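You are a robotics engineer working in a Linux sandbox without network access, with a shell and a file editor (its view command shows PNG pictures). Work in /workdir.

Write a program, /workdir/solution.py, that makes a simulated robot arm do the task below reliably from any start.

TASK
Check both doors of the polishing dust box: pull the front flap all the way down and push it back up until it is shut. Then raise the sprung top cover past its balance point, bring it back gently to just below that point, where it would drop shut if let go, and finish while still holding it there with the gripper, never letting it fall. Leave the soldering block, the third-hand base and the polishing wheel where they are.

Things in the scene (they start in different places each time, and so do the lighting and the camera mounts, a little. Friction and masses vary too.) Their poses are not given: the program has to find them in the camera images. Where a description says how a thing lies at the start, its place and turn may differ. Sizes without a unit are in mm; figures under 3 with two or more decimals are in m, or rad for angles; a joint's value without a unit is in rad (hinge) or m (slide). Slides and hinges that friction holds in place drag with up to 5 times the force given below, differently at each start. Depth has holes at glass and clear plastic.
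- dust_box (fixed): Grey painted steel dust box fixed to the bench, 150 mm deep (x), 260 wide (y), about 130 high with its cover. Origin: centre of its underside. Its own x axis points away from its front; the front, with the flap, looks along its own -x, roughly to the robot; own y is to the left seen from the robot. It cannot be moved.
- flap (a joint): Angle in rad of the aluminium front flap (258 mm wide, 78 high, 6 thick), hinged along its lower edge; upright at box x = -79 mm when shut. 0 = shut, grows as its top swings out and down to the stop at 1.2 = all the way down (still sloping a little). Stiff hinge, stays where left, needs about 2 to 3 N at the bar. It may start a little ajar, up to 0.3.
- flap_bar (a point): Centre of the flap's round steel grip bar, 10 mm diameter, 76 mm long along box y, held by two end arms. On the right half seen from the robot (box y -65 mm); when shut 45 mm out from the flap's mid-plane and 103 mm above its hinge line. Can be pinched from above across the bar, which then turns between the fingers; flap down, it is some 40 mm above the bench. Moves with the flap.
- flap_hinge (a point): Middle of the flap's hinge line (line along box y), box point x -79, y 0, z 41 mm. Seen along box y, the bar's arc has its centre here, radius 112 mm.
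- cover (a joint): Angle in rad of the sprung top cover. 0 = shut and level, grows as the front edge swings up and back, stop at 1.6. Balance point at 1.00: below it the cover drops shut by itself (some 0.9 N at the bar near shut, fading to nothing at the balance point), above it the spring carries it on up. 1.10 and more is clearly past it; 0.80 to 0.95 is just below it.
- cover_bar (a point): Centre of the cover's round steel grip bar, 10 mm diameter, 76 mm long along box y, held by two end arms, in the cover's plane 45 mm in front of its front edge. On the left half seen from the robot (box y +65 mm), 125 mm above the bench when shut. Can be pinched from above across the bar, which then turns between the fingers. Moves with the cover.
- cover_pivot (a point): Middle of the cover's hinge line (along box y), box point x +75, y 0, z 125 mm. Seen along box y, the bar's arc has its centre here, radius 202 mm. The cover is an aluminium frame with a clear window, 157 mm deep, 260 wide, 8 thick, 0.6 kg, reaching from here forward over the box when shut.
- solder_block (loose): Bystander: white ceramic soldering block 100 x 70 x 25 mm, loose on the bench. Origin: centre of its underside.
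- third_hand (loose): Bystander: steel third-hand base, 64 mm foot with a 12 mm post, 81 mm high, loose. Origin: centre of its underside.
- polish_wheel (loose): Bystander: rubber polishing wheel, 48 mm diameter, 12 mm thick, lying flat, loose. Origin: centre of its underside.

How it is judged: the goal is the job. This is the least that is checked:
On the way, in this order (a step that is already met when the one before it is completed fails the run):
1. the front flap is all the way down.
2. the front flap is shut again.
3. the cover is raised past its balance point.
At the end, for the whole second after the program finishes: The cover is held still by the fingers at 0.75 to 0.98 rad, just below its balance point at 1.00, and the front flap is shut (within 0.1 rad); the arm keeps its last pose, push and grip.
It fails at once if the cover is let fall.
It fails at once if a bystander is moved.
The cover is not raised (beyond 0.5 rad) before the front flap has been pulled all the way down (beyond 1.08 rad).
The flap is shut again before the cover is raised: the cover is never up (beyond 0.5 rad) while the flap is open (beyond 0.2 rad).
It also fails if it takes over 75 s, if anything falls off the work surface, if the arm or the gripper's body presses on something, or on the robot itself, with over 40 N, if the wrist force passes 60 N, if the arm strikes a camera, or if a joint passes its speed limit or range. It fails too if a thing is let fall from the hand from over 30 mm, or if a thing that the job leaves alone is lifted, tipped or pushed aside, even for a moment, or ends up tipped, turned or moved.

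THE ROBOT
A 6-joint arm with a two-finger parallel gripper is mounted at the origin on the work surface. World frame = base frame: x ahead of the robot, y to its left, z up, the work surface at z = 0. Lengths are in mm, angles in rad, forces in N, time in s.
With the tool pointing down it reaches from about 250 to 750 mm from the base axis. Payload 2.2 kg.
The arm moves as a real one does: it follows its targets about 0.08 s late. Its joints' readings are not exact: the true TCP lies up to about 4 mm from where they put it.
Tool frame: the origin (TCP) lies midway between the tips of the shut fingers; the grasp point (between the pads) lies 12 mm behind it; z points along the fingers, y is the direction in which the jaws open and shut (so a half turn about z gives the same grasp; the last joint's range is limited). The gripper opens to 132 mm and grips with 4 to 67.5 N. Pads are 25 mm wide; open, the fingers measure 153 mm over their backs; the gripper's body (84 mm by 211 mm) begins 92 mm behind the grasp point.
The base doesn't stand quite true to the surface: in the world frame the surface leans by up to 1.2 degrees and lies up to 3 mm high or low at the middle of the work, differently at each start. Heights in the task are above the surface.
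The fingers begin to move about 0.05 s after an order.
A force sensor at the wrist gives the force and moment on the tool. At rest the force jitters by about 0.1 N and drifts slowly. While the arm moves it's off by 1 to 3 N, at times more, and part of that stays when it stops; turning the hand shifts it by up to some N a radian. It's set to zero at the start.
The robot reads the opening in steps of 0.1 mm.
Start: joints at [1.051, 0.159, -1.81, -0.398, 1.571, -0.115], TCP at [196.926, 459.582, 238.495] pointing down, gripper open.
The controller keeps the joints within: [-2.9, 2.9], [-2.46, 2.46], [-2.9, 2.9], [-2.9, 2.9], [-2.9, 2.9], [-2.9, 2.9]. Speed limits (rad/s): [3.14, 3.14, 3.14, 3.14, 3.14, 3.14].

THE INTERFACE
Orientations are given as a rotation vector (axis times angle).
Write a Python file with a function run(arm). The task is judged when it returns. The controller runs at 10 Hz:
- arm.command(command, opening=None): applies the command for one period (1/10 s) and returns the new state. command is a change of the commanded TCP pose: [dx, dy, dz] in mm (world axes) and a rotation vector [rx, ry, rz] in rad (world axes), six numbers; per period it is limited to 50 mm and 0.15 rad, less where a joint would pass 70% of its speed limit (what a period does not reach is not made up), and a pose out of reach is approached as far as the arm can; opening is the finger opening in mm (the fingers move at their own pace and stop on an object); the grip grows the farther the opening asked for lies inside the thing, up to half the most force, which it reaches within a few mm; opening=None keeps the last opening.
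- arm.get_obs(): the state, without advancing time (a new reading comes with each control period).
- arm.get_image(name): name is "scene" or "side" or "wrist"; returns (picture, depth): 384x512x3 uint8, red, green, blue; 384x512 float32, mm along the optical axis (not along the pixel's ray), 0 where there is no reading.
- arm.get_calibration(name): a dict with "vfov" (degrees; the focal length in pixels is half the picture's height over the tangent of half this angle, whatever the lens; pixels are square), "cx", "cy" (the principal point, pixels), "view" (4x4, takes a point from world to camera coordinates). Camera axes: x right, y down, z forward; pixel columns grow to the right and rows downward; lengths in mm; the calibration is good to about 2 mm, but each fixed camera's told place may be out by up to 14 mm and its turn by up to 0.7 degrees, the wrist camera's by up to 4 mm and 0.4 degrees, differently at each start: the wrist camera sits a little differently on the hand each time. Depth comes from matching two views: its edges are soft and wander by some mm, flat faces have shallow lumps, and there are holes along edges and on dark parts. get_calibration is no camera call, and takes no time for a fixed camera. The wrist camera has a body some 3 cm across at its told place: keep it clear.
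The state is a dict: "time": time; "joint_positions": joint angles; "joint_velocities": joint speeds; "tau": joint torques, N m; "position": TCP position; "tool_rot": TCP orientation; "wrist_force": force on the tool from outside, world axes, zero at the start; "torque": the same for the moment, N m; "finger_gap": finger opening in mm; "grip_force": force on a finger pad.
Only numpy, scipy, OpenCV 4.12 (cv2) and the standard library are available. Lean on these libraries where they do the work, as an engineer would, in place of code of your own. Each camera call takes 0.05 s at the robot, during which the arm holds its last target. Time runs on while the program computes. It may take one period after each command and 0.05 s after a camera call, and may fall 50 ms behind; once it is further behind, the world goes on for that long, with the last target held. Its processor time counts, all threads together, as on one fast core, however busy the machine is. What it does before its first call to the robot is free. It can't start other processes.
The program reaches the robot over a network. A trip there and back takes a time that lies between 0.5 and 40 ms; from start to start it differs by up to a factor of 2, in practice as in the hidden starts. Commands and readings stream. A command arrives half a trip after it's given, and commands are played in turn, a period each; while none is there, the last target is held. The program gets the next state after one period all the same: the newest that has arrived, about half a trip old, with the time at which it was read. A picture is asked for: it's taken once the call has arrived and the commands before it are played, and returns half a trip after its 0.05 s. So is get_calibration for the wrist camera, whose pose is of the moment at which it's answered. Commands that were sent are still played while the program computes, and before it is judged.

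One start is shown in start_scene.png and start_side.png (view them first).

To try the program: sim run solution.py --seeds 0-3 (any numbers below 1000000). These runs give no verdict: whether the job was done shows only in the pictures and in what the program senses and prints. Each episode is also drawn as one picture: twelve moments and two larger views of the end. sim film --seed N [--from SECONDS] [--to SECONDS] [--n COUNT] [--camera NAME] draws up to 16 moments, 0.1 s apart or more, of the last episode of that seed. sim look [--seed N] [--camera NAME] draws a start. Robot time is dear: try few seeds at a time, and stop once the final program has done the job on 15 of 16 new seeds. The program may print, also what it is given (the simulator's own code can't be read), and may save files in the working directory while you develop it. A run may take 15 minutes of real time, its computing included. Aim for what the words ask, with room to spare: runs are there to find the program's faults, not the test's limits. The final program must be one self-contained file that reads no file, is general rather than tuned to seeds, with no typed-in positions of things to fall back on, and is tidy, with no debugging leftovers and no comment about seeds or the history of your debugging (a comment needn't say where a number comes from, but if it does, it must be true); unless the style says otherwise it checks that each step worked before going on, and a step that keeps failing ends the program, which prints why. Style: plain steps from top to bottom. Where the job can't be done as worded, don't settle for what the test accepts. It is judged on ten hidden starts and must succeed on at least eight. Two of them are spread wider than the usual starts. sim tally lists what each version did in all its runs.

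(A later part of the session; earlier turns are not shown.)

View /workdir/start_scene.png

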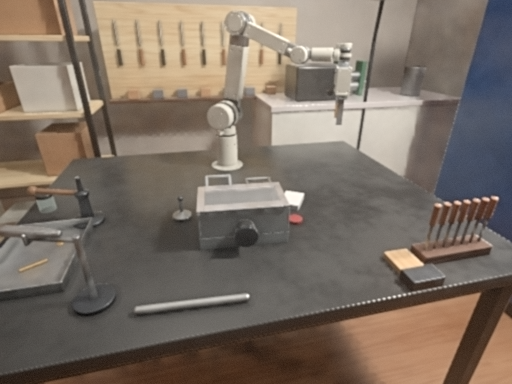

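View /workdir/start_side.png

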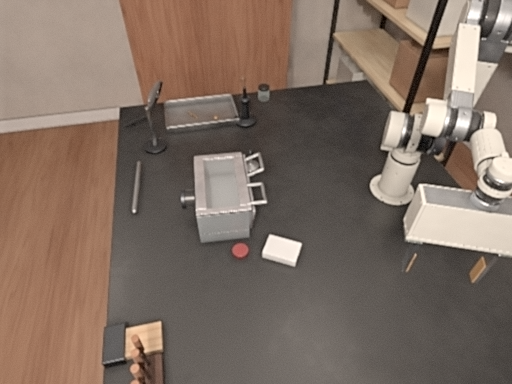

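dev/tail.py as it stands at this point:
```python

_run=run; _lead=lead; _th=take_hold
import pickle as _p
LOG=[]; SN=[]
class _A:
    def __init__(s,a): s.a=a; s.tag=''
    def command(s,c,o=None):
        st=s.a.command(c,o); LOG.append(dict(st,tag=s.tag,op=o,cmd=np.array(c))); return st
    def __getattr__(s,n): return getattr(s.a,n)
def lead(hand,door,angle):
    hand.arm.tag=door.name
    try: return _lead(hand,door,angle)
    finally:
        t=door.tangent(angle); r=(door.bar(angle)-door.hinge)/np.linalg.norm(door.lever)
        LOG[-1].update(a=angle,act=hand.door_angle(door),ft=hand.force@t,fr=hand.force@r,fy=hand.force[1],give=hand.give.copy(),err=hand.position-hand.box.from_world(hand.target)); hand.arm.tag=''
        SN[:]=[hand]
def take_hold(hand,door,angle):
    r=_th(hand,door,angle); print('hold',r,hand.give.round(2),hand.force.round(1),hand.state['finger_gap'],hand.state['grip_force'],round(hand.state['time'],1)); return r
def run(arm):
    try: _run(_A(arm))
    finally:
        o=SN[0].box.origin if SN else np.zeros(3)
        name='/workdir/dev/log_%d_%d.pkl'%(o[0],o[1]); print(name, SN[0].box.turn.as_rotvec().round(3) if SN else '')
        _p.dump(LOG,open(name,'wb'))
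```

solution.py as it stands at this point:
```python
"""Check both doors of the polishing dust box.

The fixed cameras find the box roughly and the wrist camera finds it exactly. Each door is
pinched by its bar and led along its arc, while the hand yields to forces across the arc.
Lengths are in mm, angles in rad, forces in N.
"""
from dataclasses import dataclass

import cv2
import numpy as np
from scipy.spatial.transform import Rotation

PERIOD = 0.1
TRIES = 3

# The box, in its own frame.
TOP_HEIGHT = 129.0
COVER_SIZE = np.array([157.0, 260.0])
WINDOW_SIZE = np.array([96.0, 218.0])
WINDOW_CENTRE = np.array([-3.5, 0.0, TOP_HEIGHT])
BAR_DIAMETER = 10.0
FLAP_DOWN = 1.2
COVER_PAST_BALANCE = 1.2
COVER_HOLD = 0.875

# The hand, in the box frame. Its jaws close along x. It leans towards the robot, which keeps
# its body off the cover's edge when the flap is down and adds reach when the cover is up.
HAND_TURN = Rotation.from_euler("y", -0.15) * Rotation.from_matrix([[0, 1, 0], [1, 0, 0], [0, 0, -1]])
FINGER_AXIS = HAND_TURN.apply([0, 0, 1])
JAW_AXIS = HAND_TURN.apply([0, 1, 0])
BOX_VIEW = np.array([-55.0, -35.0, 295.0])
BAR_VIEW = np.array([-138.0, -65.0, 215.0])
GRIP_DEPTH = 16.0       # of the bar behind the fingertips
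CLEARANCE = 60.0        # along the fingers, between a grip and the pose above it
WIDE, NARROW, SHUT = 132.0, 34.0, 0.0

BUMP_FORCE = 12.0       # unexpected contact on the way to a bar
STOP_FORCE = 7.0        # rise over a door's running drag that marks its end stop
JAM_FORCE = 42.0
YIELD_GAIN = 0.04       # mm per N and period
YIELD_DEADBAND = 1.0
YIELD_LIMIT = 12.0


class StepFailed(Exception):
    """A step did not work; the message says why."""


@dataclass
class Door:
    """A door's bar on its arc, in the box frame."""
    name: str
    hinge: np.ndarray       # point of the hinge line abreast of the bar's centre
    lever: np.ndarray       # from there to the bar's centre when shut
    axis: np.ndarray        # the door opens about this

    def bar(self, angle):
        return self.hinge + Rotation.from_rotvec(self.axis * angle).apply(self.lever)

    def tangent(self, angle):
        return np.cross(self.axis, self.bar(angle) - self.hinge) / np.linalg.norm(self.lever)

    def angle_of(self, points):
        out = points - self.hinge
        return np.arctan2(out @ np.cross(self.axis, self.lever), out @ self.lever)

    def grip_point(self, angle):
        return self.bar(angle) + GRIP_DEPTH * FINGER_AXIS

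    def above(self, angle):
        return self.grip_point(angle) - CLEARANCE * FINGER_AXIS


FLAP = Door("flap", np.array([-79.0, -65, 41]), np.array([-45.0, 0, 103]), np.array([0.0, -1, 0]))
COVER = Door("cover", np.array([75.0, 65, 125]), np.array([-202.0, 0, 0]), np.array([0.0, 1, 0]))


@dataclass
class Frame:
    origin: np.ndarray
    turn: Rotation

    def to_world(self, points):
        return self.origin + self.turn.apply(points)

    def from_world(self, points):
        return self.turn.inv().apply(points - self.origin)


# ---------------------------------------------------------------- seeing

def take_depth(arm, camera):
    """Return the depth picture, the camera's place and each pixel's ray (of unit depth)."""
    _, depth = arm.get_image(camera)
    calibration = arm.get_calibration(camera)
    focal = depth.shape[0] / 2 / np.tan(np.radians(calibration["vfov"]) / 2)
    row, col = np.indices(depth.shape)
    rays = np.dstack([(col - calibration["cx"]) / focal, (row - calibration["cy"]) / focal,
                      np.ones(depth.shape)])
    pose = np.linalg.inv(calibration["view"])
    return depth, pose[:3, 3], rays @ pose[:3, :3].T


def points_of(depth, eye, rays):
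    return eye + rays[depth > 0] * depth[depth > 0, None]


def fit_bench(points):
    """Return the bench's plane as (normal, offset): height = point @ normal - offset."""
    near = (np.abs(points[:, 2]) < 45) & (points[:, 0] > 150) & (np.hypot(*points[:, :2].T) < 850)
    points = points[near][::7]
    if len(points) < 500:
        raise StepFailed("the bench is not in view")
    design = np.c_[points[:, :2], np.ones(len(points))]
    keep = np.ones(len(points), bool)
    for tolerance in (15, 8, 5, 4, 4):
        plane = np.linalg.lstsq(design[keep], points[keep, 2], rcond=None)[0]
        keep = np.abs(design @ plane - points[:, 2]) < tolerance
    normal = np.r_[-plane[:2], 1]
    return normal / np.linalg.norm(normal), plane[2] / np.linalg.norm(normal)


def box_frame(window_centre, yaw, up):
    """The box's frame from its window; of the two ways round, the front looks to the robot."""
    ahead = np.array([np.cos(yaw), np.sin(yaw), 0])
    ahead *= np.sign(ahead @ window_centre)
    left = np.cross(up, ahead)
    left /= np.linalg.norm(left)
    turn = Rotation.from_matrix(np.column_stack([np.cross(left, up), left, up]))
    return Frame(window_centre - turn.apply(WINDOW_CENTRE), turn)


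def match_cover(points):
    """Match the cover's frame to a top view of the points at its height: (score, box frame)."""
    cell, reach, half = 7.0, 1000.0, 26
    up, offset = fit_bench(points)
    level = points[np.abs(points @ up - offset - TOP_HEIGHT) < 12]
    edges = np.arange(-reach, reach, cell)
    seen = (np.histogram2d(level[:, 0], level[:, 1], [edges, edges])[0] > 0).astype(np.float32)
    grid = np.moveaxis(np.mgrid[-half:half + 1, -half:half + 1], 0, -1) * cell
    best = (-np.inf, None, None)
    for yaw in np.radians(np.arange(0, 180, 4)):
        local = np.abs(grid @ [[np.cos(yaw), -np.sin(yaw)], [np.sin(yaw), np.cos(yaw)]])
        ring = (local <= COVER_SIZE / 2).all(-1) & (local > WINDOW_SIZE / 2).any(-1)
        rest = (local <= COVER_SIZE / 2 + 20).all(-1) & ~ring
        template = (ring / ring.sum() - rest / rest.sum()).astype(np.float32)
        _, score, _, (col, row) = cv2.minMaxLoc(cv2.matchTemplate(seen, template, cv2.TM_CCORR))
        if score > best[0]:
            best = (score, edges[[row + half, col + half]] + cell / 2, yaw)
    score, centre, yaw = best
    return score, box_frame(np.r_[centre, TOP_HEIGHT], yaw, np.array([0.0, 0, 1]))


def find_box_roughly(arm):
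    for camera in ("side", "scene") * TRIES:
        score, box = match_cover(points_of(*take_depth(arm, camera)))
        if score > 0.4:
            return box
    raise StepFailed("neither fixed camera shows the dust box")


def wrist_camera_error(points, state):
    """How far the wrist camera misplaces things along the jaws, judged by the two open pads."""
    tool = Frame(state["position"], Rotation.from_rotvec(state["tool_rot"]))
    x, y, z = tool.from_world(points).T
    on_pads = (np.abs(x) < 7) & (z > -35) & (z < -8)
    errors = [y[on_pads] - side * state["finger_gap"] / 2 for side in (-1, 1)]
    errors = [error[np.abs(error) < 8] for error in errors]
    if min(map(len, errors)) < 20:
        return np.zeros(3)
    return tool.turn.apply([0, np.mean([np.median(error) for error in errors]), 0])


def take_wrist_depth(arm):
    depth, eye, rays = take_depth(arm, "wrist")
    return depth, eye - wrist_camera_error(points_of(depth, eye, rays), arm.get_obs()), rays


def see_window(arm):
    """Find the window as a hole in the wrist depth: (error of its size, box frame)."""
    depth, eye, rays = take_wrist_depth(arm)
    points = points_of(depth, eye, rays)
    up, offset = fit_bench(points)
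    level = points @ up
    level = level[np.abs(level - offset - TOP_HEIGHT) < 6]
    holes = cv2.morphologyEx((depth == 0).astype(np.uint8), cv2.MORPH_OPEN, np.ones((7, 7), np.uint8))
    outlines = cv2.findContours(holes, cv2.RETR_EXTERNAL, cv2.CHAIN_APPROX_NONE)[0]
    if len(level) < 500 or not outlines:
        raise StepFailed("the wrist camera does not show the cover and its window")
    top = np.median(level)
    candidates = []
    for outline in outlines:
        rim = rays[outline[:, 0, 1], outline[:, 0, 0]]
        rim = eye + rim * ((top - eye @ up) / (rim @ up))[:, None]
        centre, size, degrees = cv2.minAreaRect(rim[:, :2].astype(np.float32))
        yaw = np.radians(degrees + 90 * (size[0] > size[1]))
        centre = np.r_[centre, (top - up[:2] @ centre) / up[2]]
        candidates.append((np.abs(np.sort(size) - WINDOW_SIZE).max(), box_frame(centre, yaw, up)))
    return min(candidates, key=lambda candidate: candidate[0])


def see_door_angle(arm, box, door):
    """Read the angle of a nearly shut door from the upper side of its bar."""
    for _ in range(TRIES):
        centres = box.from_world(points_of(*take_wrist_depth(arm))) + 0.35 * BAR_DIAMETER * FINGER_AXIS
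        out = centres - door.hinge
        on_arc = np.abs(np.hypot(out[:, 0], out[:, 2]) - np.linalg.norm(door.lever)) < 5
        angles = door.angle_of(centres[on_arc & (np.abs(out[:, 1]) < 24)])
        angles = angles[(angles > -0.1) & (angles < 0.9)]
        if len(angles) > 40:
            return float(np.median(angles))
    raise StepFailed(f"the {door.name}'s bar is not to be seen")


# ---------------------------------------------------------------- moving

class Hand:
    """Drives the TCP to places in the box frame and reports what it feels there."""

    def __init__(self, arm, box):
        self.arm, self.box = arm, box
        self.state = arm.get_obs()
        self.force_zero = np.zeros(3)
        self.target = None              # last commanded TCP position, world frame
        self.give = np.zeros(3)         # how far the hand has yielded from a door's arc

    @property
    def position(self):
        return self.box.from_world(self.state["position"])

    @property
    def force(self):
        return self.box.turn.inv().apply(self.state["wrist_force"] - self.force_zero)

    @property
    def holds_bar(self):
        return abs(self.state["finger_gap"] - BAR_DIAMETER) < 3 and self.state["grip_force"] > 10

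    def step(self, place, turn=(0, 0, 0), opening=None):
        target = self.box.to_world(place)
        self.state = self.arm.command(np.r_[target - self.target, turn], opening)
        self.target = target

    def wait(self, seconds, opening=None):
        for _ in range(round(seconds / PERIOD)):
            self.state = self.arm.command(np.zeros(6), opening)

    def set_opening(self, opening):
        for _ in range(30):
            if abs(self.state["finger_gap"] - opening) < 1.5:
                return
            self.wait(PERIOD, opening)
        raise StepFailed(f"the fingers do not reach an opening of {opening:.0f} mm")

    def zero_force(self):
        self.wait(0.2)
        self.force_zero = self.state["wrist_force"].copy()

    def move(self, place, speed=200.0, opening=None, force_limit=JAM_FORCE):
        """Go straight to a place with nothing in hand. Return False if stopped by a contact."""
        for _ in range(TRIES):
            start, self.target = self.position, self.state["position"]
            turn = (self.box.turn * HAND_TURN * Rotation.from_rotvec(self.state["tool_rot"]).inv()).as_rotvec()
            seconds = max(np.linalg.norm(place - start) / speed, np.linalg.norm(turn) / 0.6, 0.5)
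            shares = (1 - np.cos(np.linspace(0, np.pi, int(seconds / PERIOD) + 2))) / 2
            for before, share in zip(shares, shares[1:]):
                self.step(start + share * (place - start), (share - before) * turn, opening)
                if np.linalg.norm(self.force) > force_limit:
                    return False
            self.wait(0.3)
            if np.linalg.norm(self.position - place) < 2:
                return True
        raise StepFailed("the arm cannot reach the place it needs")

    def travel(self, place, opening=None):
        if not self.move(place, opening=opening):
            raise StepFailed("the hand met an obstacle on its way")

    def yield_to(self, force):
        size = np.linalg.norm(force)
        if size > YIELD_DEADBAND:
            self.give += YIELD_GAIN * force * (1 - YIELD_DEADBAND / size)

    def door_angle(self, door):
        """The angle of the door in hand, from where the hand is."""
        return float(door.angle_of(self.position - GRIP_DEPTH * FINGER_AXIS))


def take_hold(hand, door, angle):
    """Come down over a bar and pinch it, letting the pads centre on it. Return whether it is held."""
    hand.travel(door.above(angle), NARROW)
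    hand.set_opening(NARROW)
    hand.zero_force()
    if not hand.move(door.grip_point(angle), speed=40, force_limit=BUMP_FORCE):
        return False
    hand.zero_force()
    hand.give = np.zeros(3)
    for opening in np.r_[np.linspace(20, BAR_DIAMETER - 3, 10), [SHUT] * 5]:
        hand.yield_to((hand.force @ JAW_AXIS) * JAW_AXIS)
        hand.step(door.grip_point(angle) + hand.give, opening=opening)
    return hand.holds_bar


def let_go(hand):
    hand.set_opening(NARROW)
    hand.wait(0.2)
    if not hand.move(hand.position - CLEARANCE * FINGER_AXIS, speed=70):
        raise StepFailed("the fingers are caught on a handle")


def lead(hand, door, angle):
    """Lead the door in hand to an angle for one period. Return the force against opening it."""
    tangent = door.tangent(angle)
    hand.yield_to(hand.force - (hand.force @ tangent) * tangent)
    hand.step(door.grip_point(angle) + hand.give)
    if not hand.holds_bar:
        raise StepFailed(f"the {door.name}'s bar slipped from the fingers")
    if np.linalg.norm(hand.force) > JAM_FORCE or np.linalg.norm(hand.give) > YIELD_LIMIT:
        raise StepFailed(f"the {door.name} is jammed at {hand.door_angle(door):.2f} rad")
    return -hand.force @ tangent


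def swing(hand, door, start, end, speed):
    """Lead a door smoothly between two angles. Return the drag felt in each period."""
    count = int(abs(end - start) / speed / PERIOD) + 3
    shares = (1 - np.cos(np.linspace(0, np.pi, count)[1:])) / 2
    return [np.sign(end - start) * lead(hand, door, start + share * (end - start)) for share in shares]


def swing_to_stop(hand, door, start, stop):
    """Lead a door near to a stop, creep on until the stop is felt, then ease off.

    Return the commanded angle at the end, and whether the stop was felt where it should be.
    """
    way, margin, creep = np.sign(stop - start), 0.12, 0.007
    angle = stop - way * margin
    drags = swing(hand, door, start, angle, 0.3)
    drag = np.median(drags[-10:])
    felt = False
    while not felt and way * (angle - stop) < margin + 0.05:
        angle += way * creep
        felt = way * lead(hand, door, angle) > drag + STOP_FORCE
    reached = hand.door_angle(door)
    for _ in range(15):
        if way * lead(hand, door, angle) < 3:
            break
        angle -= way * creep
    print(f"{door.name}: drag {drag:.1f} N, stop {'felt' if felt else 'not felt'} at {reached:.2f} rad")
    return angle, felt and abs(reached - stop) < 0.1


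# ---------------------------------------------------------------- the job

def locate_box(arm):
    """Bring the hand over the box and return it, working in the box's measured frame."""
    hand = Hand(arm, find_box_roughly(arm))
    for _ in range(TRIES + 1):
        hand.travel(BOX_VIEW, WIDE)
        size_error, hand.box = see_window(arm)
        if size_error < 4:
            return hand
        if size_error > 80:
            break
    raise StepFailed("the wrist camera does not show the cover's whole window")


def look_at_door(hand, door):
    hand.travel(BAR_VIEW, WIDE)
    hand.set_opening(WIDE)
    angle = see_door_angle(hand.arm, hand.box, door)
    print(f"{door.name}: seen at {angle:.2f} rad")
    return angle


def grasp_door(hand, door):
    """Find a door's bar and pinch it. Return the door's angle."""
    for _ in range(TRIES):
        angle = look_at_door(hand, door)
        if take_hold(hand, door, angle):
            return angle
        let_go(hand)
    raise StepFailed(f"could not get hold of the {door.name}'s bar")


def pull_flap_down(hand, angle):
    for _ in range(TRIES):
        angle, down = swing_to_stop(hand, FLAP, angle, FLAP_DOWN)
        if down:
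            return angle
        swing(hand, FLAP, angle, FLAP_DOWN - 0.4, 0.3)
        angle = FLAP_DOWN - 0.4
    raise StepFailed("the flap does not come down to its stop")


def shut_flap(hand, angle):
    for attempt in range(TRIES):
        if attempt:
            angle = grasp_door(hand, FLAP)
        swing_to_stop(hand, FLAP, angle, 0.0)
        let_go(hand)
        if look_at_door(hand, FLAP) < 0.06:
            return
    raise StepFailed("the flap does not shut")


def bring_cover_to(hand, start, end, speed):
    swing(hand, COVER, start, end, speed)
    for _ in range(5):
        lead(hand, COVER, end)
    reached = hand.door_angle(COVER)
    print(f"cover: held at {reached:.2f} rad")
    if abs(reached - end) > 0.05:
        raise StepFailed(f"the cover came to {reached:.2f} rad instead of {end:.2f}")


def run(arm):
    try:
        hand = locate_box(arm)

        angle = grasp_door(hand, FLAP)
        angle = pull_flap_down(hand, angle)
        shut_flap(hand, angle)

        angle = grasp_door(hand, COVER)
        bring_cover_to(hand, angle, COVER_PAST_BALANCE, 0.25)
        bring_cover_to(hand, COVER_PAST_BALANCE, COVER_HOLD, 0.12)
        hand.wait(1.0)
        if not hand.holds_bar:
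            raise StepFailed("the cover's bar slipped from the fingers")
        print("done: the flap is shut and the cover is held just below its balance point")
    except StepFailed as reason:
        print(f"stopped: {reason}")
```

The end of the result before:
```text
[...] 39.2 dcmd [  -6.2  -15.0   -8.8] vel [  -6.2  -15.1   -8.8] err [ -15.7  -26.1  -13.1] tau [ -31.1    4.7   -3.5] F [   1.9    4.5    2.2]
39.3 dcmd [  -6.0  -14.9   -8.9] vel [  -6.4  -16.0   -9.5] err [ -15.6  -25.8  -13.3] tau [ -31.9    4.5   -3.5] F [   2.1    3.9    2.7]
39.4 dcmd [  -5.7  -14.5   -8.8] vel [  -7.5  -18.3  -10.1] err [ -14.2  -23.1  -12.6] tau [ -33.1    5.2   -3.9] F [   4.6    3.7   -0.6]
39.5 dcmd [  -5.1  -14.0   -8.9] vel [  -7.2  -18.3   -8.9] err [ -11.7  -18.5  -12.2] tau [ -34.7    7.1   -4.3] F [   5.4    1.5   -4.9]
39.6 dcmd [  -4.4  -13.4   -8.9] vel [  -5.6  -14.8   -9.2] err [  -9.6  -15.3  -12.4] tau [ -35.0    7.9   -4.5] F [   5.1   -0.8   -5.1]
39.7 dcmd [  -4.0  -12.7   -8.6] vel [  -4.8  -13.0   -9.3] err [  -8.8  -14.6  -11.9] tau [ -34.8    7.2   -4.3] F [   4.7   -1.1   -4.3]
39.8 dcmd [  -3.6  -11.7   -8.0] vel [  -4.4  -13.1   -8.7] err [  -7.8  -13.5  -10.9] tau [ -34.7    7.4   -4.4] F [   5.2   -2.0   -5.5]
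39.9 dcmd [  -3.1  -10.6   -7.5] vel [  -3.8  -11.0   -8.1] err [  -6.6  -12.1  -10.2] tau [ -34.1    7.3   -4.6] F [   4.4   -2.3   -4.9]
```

```bash
cd /workdir; python - <<'E'
s=open('solution.py').read()
a=s.index('BUMP_FORCE ='); b=s.index('class StepFailed')
s=s[:a]+'''BUMP_FORCE = 12.0       # unexpected contact on the way to a bar
STOP_FORCE = 6.0        # rise over the flap's running drag that marks an end stop
JAM_FORCE = 50.0
PRESS_FORCE = 7.0       # kept on a bar towards its hinge, so that it stays seated in the fingers
YIELD_GAIN = 0.05       # mm per N and period
YIELD_LIMIT = 15.0
LAG_LIMIT = 30.0        # of a bar behind its commanded place
SWING_SPEED = 26.0      # of a bar, mm/s
CREEP_SPEED = 4.5
STOP_ZONE = 0.08        # either side of where an end stop should be


'''+s[b:]
a=s.index('    def bar(self'); b=s.index('    def angle_of')
s=s[:a]+'''    @property
    def radius(self):
        return np.linalg.norm(self.lever)

    def outward(self, angle):
        return Rotation.from_rotvec(self.axis * angle).apply(self.lever) / self.radius

'''+s[b:]
s=s.replace("return self.bar(angle) + GRIP_DEPTH","return self.hinge + self.radius * self.outward(angle) + GRIP_DEPTH").replace("np.linalg.norm(door.lever)","door.radius")
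a=s.index('class Hand:')
s=s[:a]+'''class Hand:
    """Drives the TCP to places in the box frame and reports what it feels there."""

    def __init__(self, arm, box):
        self.arm, self.box = arm, box
        self.state = arm.get_obs()
        self.force_zero = np.zeros(3)
        self.target = self.state["position"]    # as last commanded, world frame

    @property
    def position(self):
        return self.box.from_world(self.state["position"])

    @property
    def force(self):
        return self.box.turn.inv().apply(self.state["wrist_force"] - self.force_zero)

    @property
    def holds_bar(self):
        return abs(self.state["finger_gap"] - BAR_DIAMETER) < 3 and self.state["grip_force"] > 10

    def step(self, place, turn=(0, 0, 0), opening=None):
        target = self.box.to_world(place)
        self.state = self.arm.command(np.r_[target - self.target, turn], opening)
        self.target = target

    def wait(self, seconds, opening=None):
        for _ in range(round(seconds / PERIOD)):
            self.state = self.arm.command(np.zeros(6), opening)

    def settle(self, seconds):
        """Wait until the hand has stood still for so long, but no more than 3 s."""
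        count, trail = round(seconds / PERIOD), [self.position]
        for _ in range(30):
            self.wait(PERIOD)
            trail.append(self.position)
            if len(trail) > count and np.linalg.norm(trail[-1] - trail[-1 - count]) < 0.3:
                return

    def set_opening(self, opening):
        for _ in range(30):
            if abs(self.state["finger_gap"] - opening) < 1.5:
                return
            self.wait(PERIOD, opening)
        raise StepFailed(f"the fingers do not reach an opening of {opening:.0f} mm")

    def zero_force(self):
        self.force_zero = self.state["wrist_force"].copy()

    def move(self, place, speed=180.0, opening=None, force_limit=JAM_FORCE):
        """Go straight to a place with nothing in hand. Return False if stopped by a contact."""
        for _ in range(TRIES):
            start = self.box.from_world(self.target)
            turn = self.box.turn * HAND_TURN * Rotation.from_rotvec(self.state["tool_rot"]).inv()
            seconds = max(np.linalg.norm(place - start) / speed, turn.magnitude() / 0.6)
            shares = (1 - np.cos(np.linspace(0, np.pi, int(seconds / PERIOD) + 4))) / 2
            for before, share in zip(shares, shares[1:]):
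                self.step(start + share * (place - start), (share - before) * turn.as_rotvec(), opening)
                if np.linalg.norm(self.force) > force_limit:
                    return False
            self.settle(0.2)
            if np.linalg.norm(self.position - place) < 5:
                return True
            self.target = self.state["position"]    # the controller drops what it does not reach
        raise StepFailed("the arm cannot reach the place it needs")

    def travel(self, place, opening):
        if not self.move(place, opening=opening):
            raise StepFailed("the hand met an obstacle on its way")
        self.set_opening(opening)


class Grip:
    """A door's bar between the fingers, led along its arc one period at a time."""

    def __init__(self, hand, door, angle):
        self.hand, self.door = hand, door
        self.commanded = angle
        self.give = 0.0     # how far the hand has yielded outwards from the arc

    @property
    def angle(self):
        return float(self.door.angle_of(self.hand.position - GRIP_DEPTH * FINGER_AXIS))

    def check(self):
        if not self.hand.holds_bar:
            raise StepFailed(f"the {self.door.name}'s bar slipped from the fingers")
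        if (np.linalg.norm(self.hand.force) > JAM_FORCE or abs(self.give) > YIELD_LIMIT
                or abs(self.commanded - self.angle) * self.door.radius > LAG_LIMIT):
            raise StepFailed(f"the {self.door.name} is jammed at {self.angle:.2f} rad")

    def lead(self, speed):
        """Go on for one period at a signed speed in mm/s. Return the drag against the motion."""
        hand, door = self.hand, self.door
        self.commanded += speed * PERIOD / door.radius
        self.give += YIELD_GAIN * (hand.force @ door.outward(self.angle) - PRESS_FORCE)
        hand.step(door.grip_point(self.commanded) + self.give * door.outward(self.commanded))
        self.check()
        return -np.sign(speed) * hand.force @ np.cross(door.axis, door.outward(self.angle))

    def swing(self, goal):
        """Swing to an angle, starting and ending at a creep. Return the drag in each period."""
        way, speed, drags = np.sign(goal - self.angle), CREEP_SPEED, []
        while (left := way * (goal - self.angle) * self.door.radius) > 0:
            speed = min(speed + 1.5, SWING_SPEED, CREEP_SPEED + 1.2 * left)
            drags.append(self.lead(way * speed))
        return drags

    def swing_to_stop(self, stop):
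        """Swing near to an end stop and creep on. Return whether it was felt where it should be."""
        way = np.sign(stop - self.angle)
        drag = np.median(self.swing(stop - way * STOP_ZONE)[-15:] or [0.0])
        while way * (self.angle - stop) < STOP_ZONE + 0.03:
            if self.lead(way * CREEP_SPEED) > drag + STOP_FORCE:
                print(f"{self.door.name}: drag {drag:.0f} N, stop felt at {self.angle:.2f} rad")
                return True
        return False


# ---------------------------------------------------------------- the steps

def locate_box(arm):
    """Bring the hand over the box and return it, working in the box's measured frame."""
    hand = Hand(arm, find_box_roughly(arm))
    for _ in range(TRIES + 1):
        hand.travel(BOX_VIEW, WIDE)
        size_error, hand.box = see_window(arm)
        if size_error < 4:
            return hand
        if size_error > 80:
            break
    raise StepFailed("the wrist camera does not show the cover's whole window")


def look_at_door(hand, door):
    hand.travel(BAR_VIEW, WIDE)
    angle = see_door_angle(hand.arm, hand.box, door)
    print(f"{door.name}: seen at {angle:.2f} rad")
    return angle


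def let_go(hand):
    hand.set_opening(NARROW)
    if not hand.move(hand.position - CLEARANCE * FINGER_AXIS, speed=70):
        raise StepFailed("the fingers are caught on a handle")


def grasp_door(hand, door):
    """Find a door's bar, come down over it and pinch it."""
    for _ in range(TRIES):
        angle = look_at_door(hand, door)
        hand.travel(door.above(angle), NARROW)
        hand.zero_force()
        if hand.move(door.grip_point(angle), speed=45, force_limit=BUMP_FORCE):
            hand.zero_force()
            for opening in np.linspace(2 * BAR_DIAMETER, 0.7 * BAR_DIAMETER, 8):
                hand.wait(PERIOD, opening)
            hand.wait(0.3, SHUT)
            if hand.holds_bar:
                return Grip(hand, door, angle)
        let_go(hand)
    raise StepFailed(f"could not get hold of the {door.name}'s bar")


def pull_flap_down(grip):
    for _ in range(TRIES):
        if grip.swing_to_stop(FLAP_DOWN):
            return
        grip.swing(FLAP_DOWN - 0.3)
    raise StepFailed("the flap's lower stop is not to be felt")


def shut_flap(hand, grip):
    for attempt in range(TRIES):
        if attempt:
            grip = grasp_door(hand, FLAP)
        grip.swing_to_stop(0.0)
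        let_go(hand)
        if look_at_door(hand, FLAP) < 0.06:
            return
    raise StepFailed("the flap does not shut")


def bring_cover_to(grip, goal):
    for _ in range(TRIES):
        grip.swing(goal)
        grip.hand.settle(0.8)
        grip.check()
        print(f"cover: held at {grip.angle:.2f} rad")
        if abs(grip.angle - goal) < 0.05:
            return
    raise StepFailed(f"the cover does not come to rest at {goal:.2f} rad")


def run(arm):
    try:
        hand = locate_box(arm)

        grip = grasp_door(hand, FLAP)
        pull_flap_down(grip)
        shut_flap(hand, grip)

        grip = grasp_door(hand, COVER)
        bring_cover_to(grip, COVER_PAST_BALANCE)
        bring_cover_to(grip, COVER_HOLD)
        print("done: the flap is shut and the cover is held just below its balance point")
    except StepFailed as reason:
        print(f"stopped: {reason}")
'''
s=s.replace('JAW_AXIS = HAND_TURN.apply([0, 1, 0])\n','').replace('COVER_HOLD = 0.875','COVER_HOLD = 0.88')
open('solution.py','w').write(s)
E
cat > dev/tail.py <<'E'

_run=run; _lead=Grip.lead; _sts=Grip.swing_to_stop; _bc=bring_cover_to; _li=locate_box
import pickle as _p
LOG=[]; SN=[]; IM=[]
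class _A:
    def __init__(s,a): s.a=a; s.tag=''
    def command(s,c,o=None):
        st=s.a.command(c,o); LOG.append(dict(st,tag=s.tag,op=o,cmd=np.array(c))); return st
    def get_image(s,n):
        r=s.a.get_image(n); IM.append([n,r,None,s.a.get_obs()]); return r
    def get_calibration(s,n):
        r=s.a.get_calibration(n); IM[-1][2]=r; return r
    def __getattr__(s,n): return getattr(s.a,n)
def lead(g,speed):
    hand,door=g.hand,g.door
    hand.arm.tag=door.name
    try: return _lead(g,speed)
    finally:
        r=door.outward(g.angle); t=np.cross(door.axis,r)
        LOG[-1].update(a=g.commanded,act=g.angle,ft=hand.force@t,fr=hand.force@r,fy=hand.force[1],give=np.array([g.give]),err=hand.position-hand.box.from_world(hand.target)); hand.arm.tag=''
Grip.lead=lead
def locate_box(arm):
    h=_li(arm); SN.append(h); return h
def _snap(h): h.arm.get_image('wrist'); h.arm.get_calibration('wrist')
def sts(g,stop):
    r=_sts(g,stop); _snap(g.hand); return r
Grip.swing_to_stop=sts
def bring_cover_to(g,goal):
    _bc(g,goal); _snap(g.hand)
def run(arm):
    try: _run(_A(arm))
    finally:
        o=SN[0].box.origin if SN else np.zeros(3)
        name='/workdir/dev/log_%d_%d.pkl'%(o[0],o[1]); print(name, SN[0].box.turn.as_rotvec().round(3) if SN else '')
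        _p.dump(LOG,open(name,'wb')); _p.dump((IM,o,SN[0].box.turn.as_rotvec() if SN else 0),open(name.replace('log_','im_'),'wb'))
E
cat > dev/pl.py <<'E'
import pickle,sys,numpy as np,cv2
rows=[]
for f in sys.argv[1:]:
    L=pickle.load(open(f,'rb')); img=np.full((330,1800,3),255,np.uint8)
    for y in range(-40,41,10): cv2.line(img,(0,165-4*y),(1800,165-4*y),(225,)*3 if y else (120,)*3)
    for t in range(0,70,5): cv2.putText(img,str(t),(t*28,325),0,0.4,(0,0,0))
    cv2.putText(img,f,(5,15),0,0.5,(0,0,0))
    for k,sc,col in(('ft',4,(255,0,0)),('fr',4,(0,0,255)),('fy',4,(0,170,0)),('act',100,(0,0,0)),('a',100,(150,150,150)),('give',8,(255,0,255))):
        for l,m in zip(L,L[1:]):
            if k in l and k in m: cv2.line(img,(int(l['time']*28),int(165-sc*np.sum(l[k]))),(int(m['time']*28),int(165-sc*np.sum(m[k]))),col)
    for l,m in zip(L,L[1:]):
        if 'a' not in m: cv2.line(img,(int(l['time']*28),int(165-4*np.linalg.norm(l['wrist_force']))),(int(m['time']*28),int(165-4*np.linalg.norm(m['wrist_force']))),(0,140,255))
    rows.append(img)
cv2.imwrite('dev/a.png',np.vstack(rows))
E
rm dev/log_*; cat solution.py dev/tail.py > dev/t.py; sim run dev/t.py --seeds 1-2; python dev/pl.py dev/log_*
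```

View /workdir/dev/a.png

```text
seed 1: ran (50.85 s, 0.07 s of it while the program computed)
  peaks (forces smoothed over 0.04 s; joint_speed as a share of its limit): {'wrist_N': 28.88, 'joint_speed': 0.27}
  printed:
    flap: seen at 0.08 rad
    flap: drag 7 N, stop felt at 1.23 rad
    flap: drag 10 N, stop felt at -0.02 rad
    flap: seen at -0.01 rad
    cover: seen at 0.02 rad
    cover: held at 1.21 rad
    cover: held at 0.87 rad
    done: the flap is shut and the cover is held just below its balance point
    /workdir/dev/log_582_171.pkl [-0.002  0.025  0.23 ]
seed 2: ran (52.96 s, 0.07 s of it while the program computed)
  peaks (forces smoothed over 0.04 s; joint_speed as a share of its limit): {'wrist_N': 33.13, 'joint_speed': 0.26}
  printed:
    flap: seen at 0.17 rad
    flap: drag 9 N, stop felt at 1.23 rad
    flap: drag 11 N, stop felt at -0.01 rad
    flap: seen at -0.00 rad
    cover: seen at 0.02 rad
    cover: held at 1.20 rad
    cover: held at 0.88 rad
    done: the flap is shut and the cover is held just below its balance point
    /workdir/dev/log_622_-9.pkl [ 0.014  0.003 -0.294]
seed 1 drawn, picture: /workdir/pics/film_13_1.png
seed 2 drawn, picture: /workdir/pics/film_13_2.png
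2 run
```

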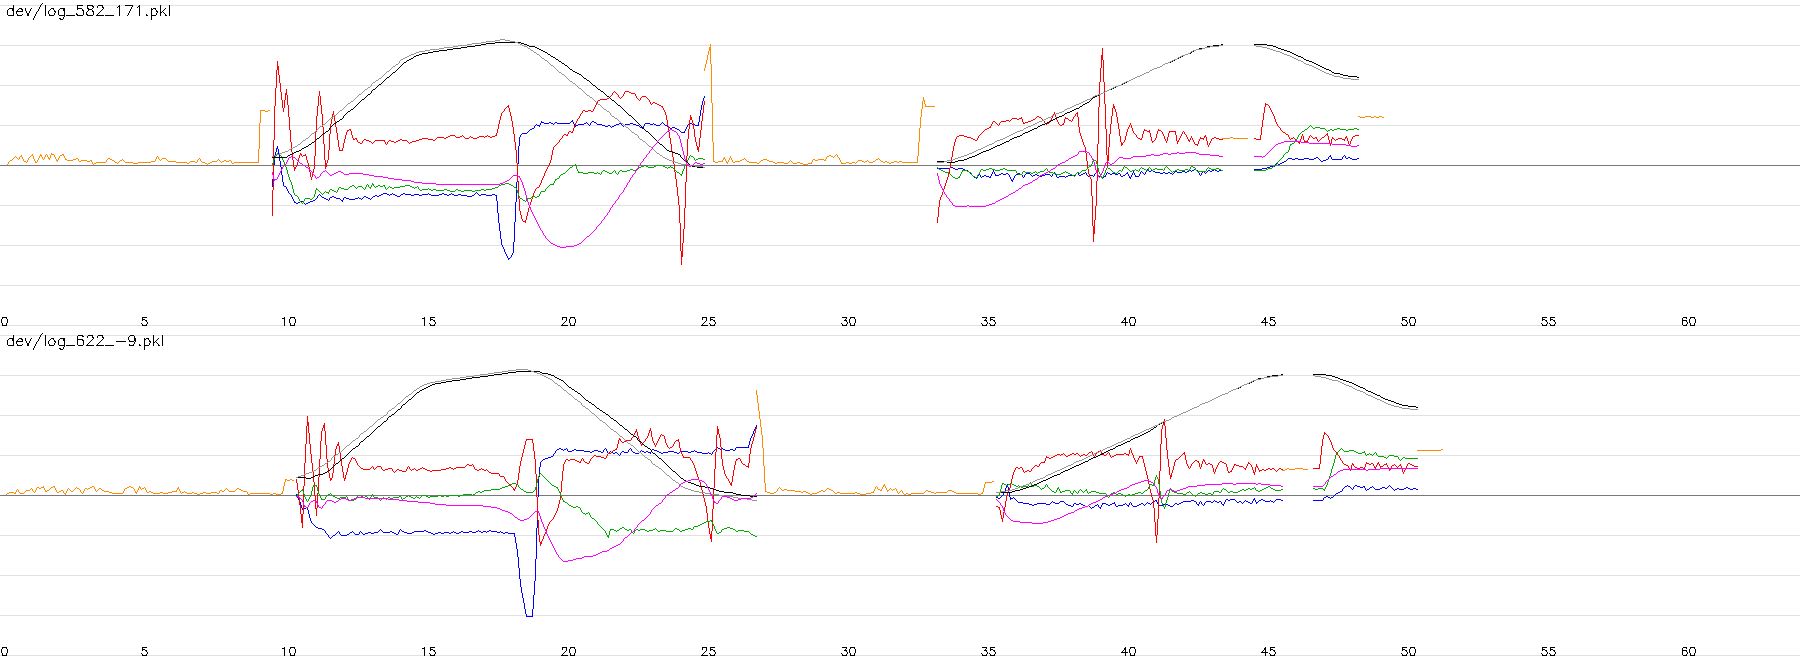

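```bash
cd /workdir; cat > dev/chk.py <<'E'
import sys; sys.path.insert(0,'/workdir')
import pickle,numpy as np,cv2, solution as S
from scipy.spatial.transform import Rotation as Rot
np.set_printoptions(precision=2,suppress=True)
class A:
    def get_image(s,n): return s.im
    def get_calibration(s,n): return s.c
    def get_obs(s): return s.o
a=A(); rows=[]
for f in sys.argv[1:]:
    IM,o,rv=pickle.load(open(f,'rb')); box=S.Frame(o,Rot.from_rotvec(rv)); r=[];r2=[]; msg=f[7:]
    err=np.zeros(3)
    for n,im,c,ob in IM:
        if n!='wrist': continue
        a.im,a.c,a.o=im,c,ob; W=S.points_of(*S.take_depth(a,n))
        if ob['finger_gap']>100: err=S.wrist_camera_error(W,ob)
        P=box.from_world(W-err); tcp=box.from_world(ob['position'])
        g=np.zeros((384,512,3),np.uint8)
        for m,col in ((abs(P[:,1])<18,(255,255,255)),(abs(P[:,1]-65)<28,(0,255,0)),(abs(P[:,1]+65)<28,(0,0,255))):
            q=P[m]; u=((q[:,0]+240)*1.5).astype(int); v=(375-(q[:,2]-(0 if tcp[2]<250 or ob['finger_gap']>100 else 100))*1.5).astype(int); k=(u>=0)&(u<512)&(v>=0)&(v<384); g[v[k],u[k]]=col
        r.append(im[0][...,::-1]); r2.append(g)
        if ob['finger_gap']<20:
            d=S.FLAP if tcp[1]<0 else S.COVER; out=P-d.hinge; rad=np.hypot(out[:,0],out[:,2])
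            if d is S.FLAP:
                if tcp[2]<80:
                    m=(abs(P[:,1])<20)&(rad>35)&(rad<70)&(P[:,0]<-100)&(P[:,2]>30); an=np.median(np.arctan2(-out[m,0],out[m,2])+3/rad[m]); msg+=' | flap down %.3f'%an
                else: an=0
            else:
                m=(P[:,1]>108)&(P[:,1]<126)&(rad>60)&(rad<150)&(P[:,2]>150); aa=d.angle_of(P[m]); h=tcp-S.GRIP_DEPTH*S.FINGER_AXIS
                an=np.median(aa-4/rad[m]) if m.sum()>30 else np.nan; msg+=' | cover %.3f (n%d; hand %.3f)'%(an,m.sum(),d.angle_of(h))
            bar=d.hinge+d.radius*d.outward(an if an==an else 0); msg+=' depth %.1f'%((tcp-bar)@S.FINGER_AXIS)
        else:
            m=(abs(P[:,2]-129)<8)&(abs(P[:,0])<70)&(abs(P[:,1])<125); msg+=' top%.1f'%np.median(P[m,2])
    print(msg); rows+= [np.hstack(r),np.hstack(r2)]
w=max(x.shape[1] for x in rows); im=np.vstack([np.pad(x,((0,0),(0,w-x.shape[1]),(0,0))) for x in rows]); cv2.imwrite('dev/a.png',cv2.resize(im,None,fx=.5,fy=.5,interpolation=cv2.INTER_AREA))
cv2.imwrite('dev/b.png',np.vstack([np.hstack([x[:,1024:1536],x[:,-1536:]]) for x in rows[:4]]))
E
python dev/chk.py dev/im_*
```

View /workdir/dev/b.png

```text
582_171.pkl top129.1 top128.5 | flap down 1.199 depth 19.3 depth 13.2 top129.8 top129.8 | cover 1.202 (n172; hand 1.205) depth 11.7 | cover 0.868 (n610; hand 0.875) depth 13.7
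622_-9.pkl top129.1 top128.6 | flap down 1.209 depth 18.8 depth 14.0 top129.8 top129.8 | cover 1.194 (n155; hand 1.205) depth 11.1 | cover 0.862 (n601; hand 0.875) depth 12.4
```

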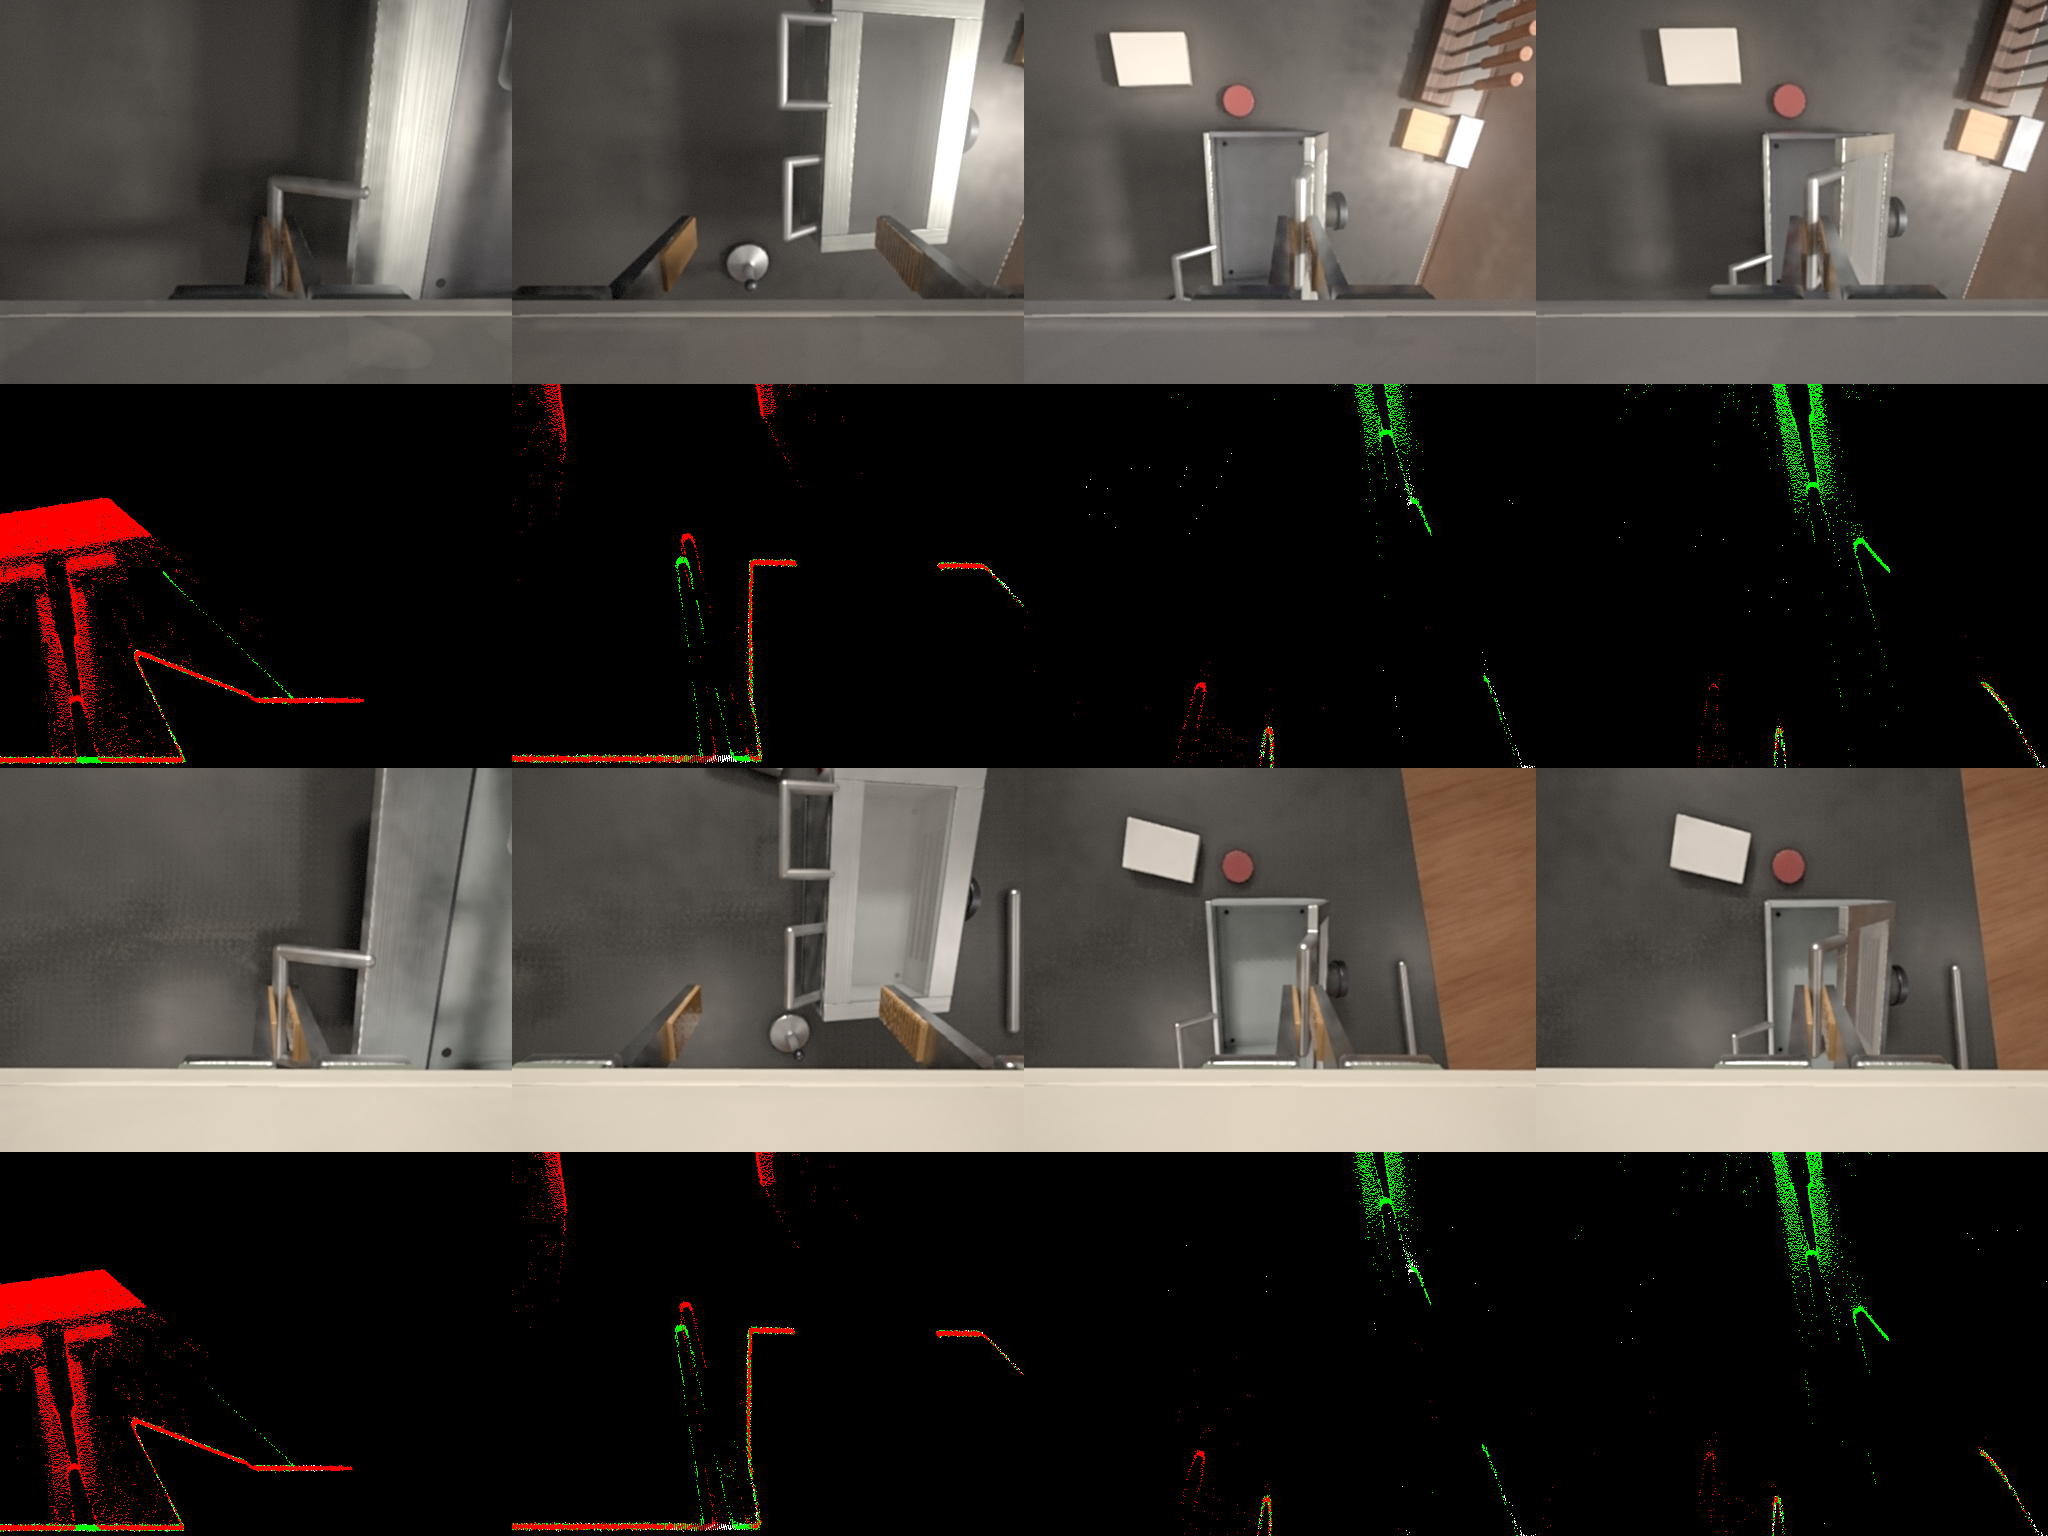

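```bash
cd /workdir; cat > dev/chk2.py <<'E'
exec(open('dev/chk.py').read().split('a=A()')[0])
a=A(); rows=[]
for f in sys.argv[1:]:
    IM,o,rv=pickle.load(open(f,'rb')); box=S.Frame(o,Rot.from_rotvec(rv)); r=[]
    for n,im,c,ob in IM[:-2]:
        if n!='wrist': continue
        a.im,a.c,a.o=im,c,ob; W=S.points_of(*S.take_depth(a,n))
        if ob['finger_gap']>100: err=S.wrist_camera_error(W,ob)
        P=box.from_world(W-err); t=abs(P[:,2]-130)<7
        z=lambda m: np.median(P[m&t,2]) if (m&t).sum()>20 else np.nan
        print('%.1f front %.1f back %.1f bar %.1f'%(ob['time'],z((abs(P[:,0]+66)<8)&(abs(P[:,1])<100)),z((abs(P[:,0]-60)<8)&(abs(P[:,1])<100)),z((abs(P[:,0]+127)<3)&(abs(P[:,1]-65)<24))))
        g=np.zeros((400,400,3),np.uint8); q=P[abs(P[:,1])<18]; u=((q[:,0]+110)*6).astype(int); v=((145-q[:,2])*6).astype(int); k=(u>=0)&(u<400)&(v>=0)&(v<400); g[v[k],u[k]]=255; g[:,0]=100; r.append(g)
    rows.append(np.hstack(r[:5]))
cv2.imwrite('dev/a.png',np.vstack(rows))
E
python dev/chk2.py dev/im_*; sim film --seed 2 --from 15 --to 28 --n 12 --camera side
```

View /workdir/dev/a.png

```text
3.6 front 128.9 back 129.2 bar 129.6
5.4 front 128.4 back 128.7 bar 128.9
18.0 front nan back nan bar nan
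25.2 front 130.7 back 128.6 bar 132.3
28.0 front 130.9 back 129.0 bar 132.4
28.8 front 130.9 back 129.0 bar 132.4
4.2 front 129.0 back 129.2 bar 129.4
6.0 front 128.5 back 128.8 bar 129.1
18.7 front nan back nan bar nan
27.1 front 130.7 back 128.6 bar 132.5
30.1 front 131.0 back 129.0 bar 132.5
31.1 front 131.0 back 129.0 bar 132.6
picture: /workdir/pics/part_0_2.png
```

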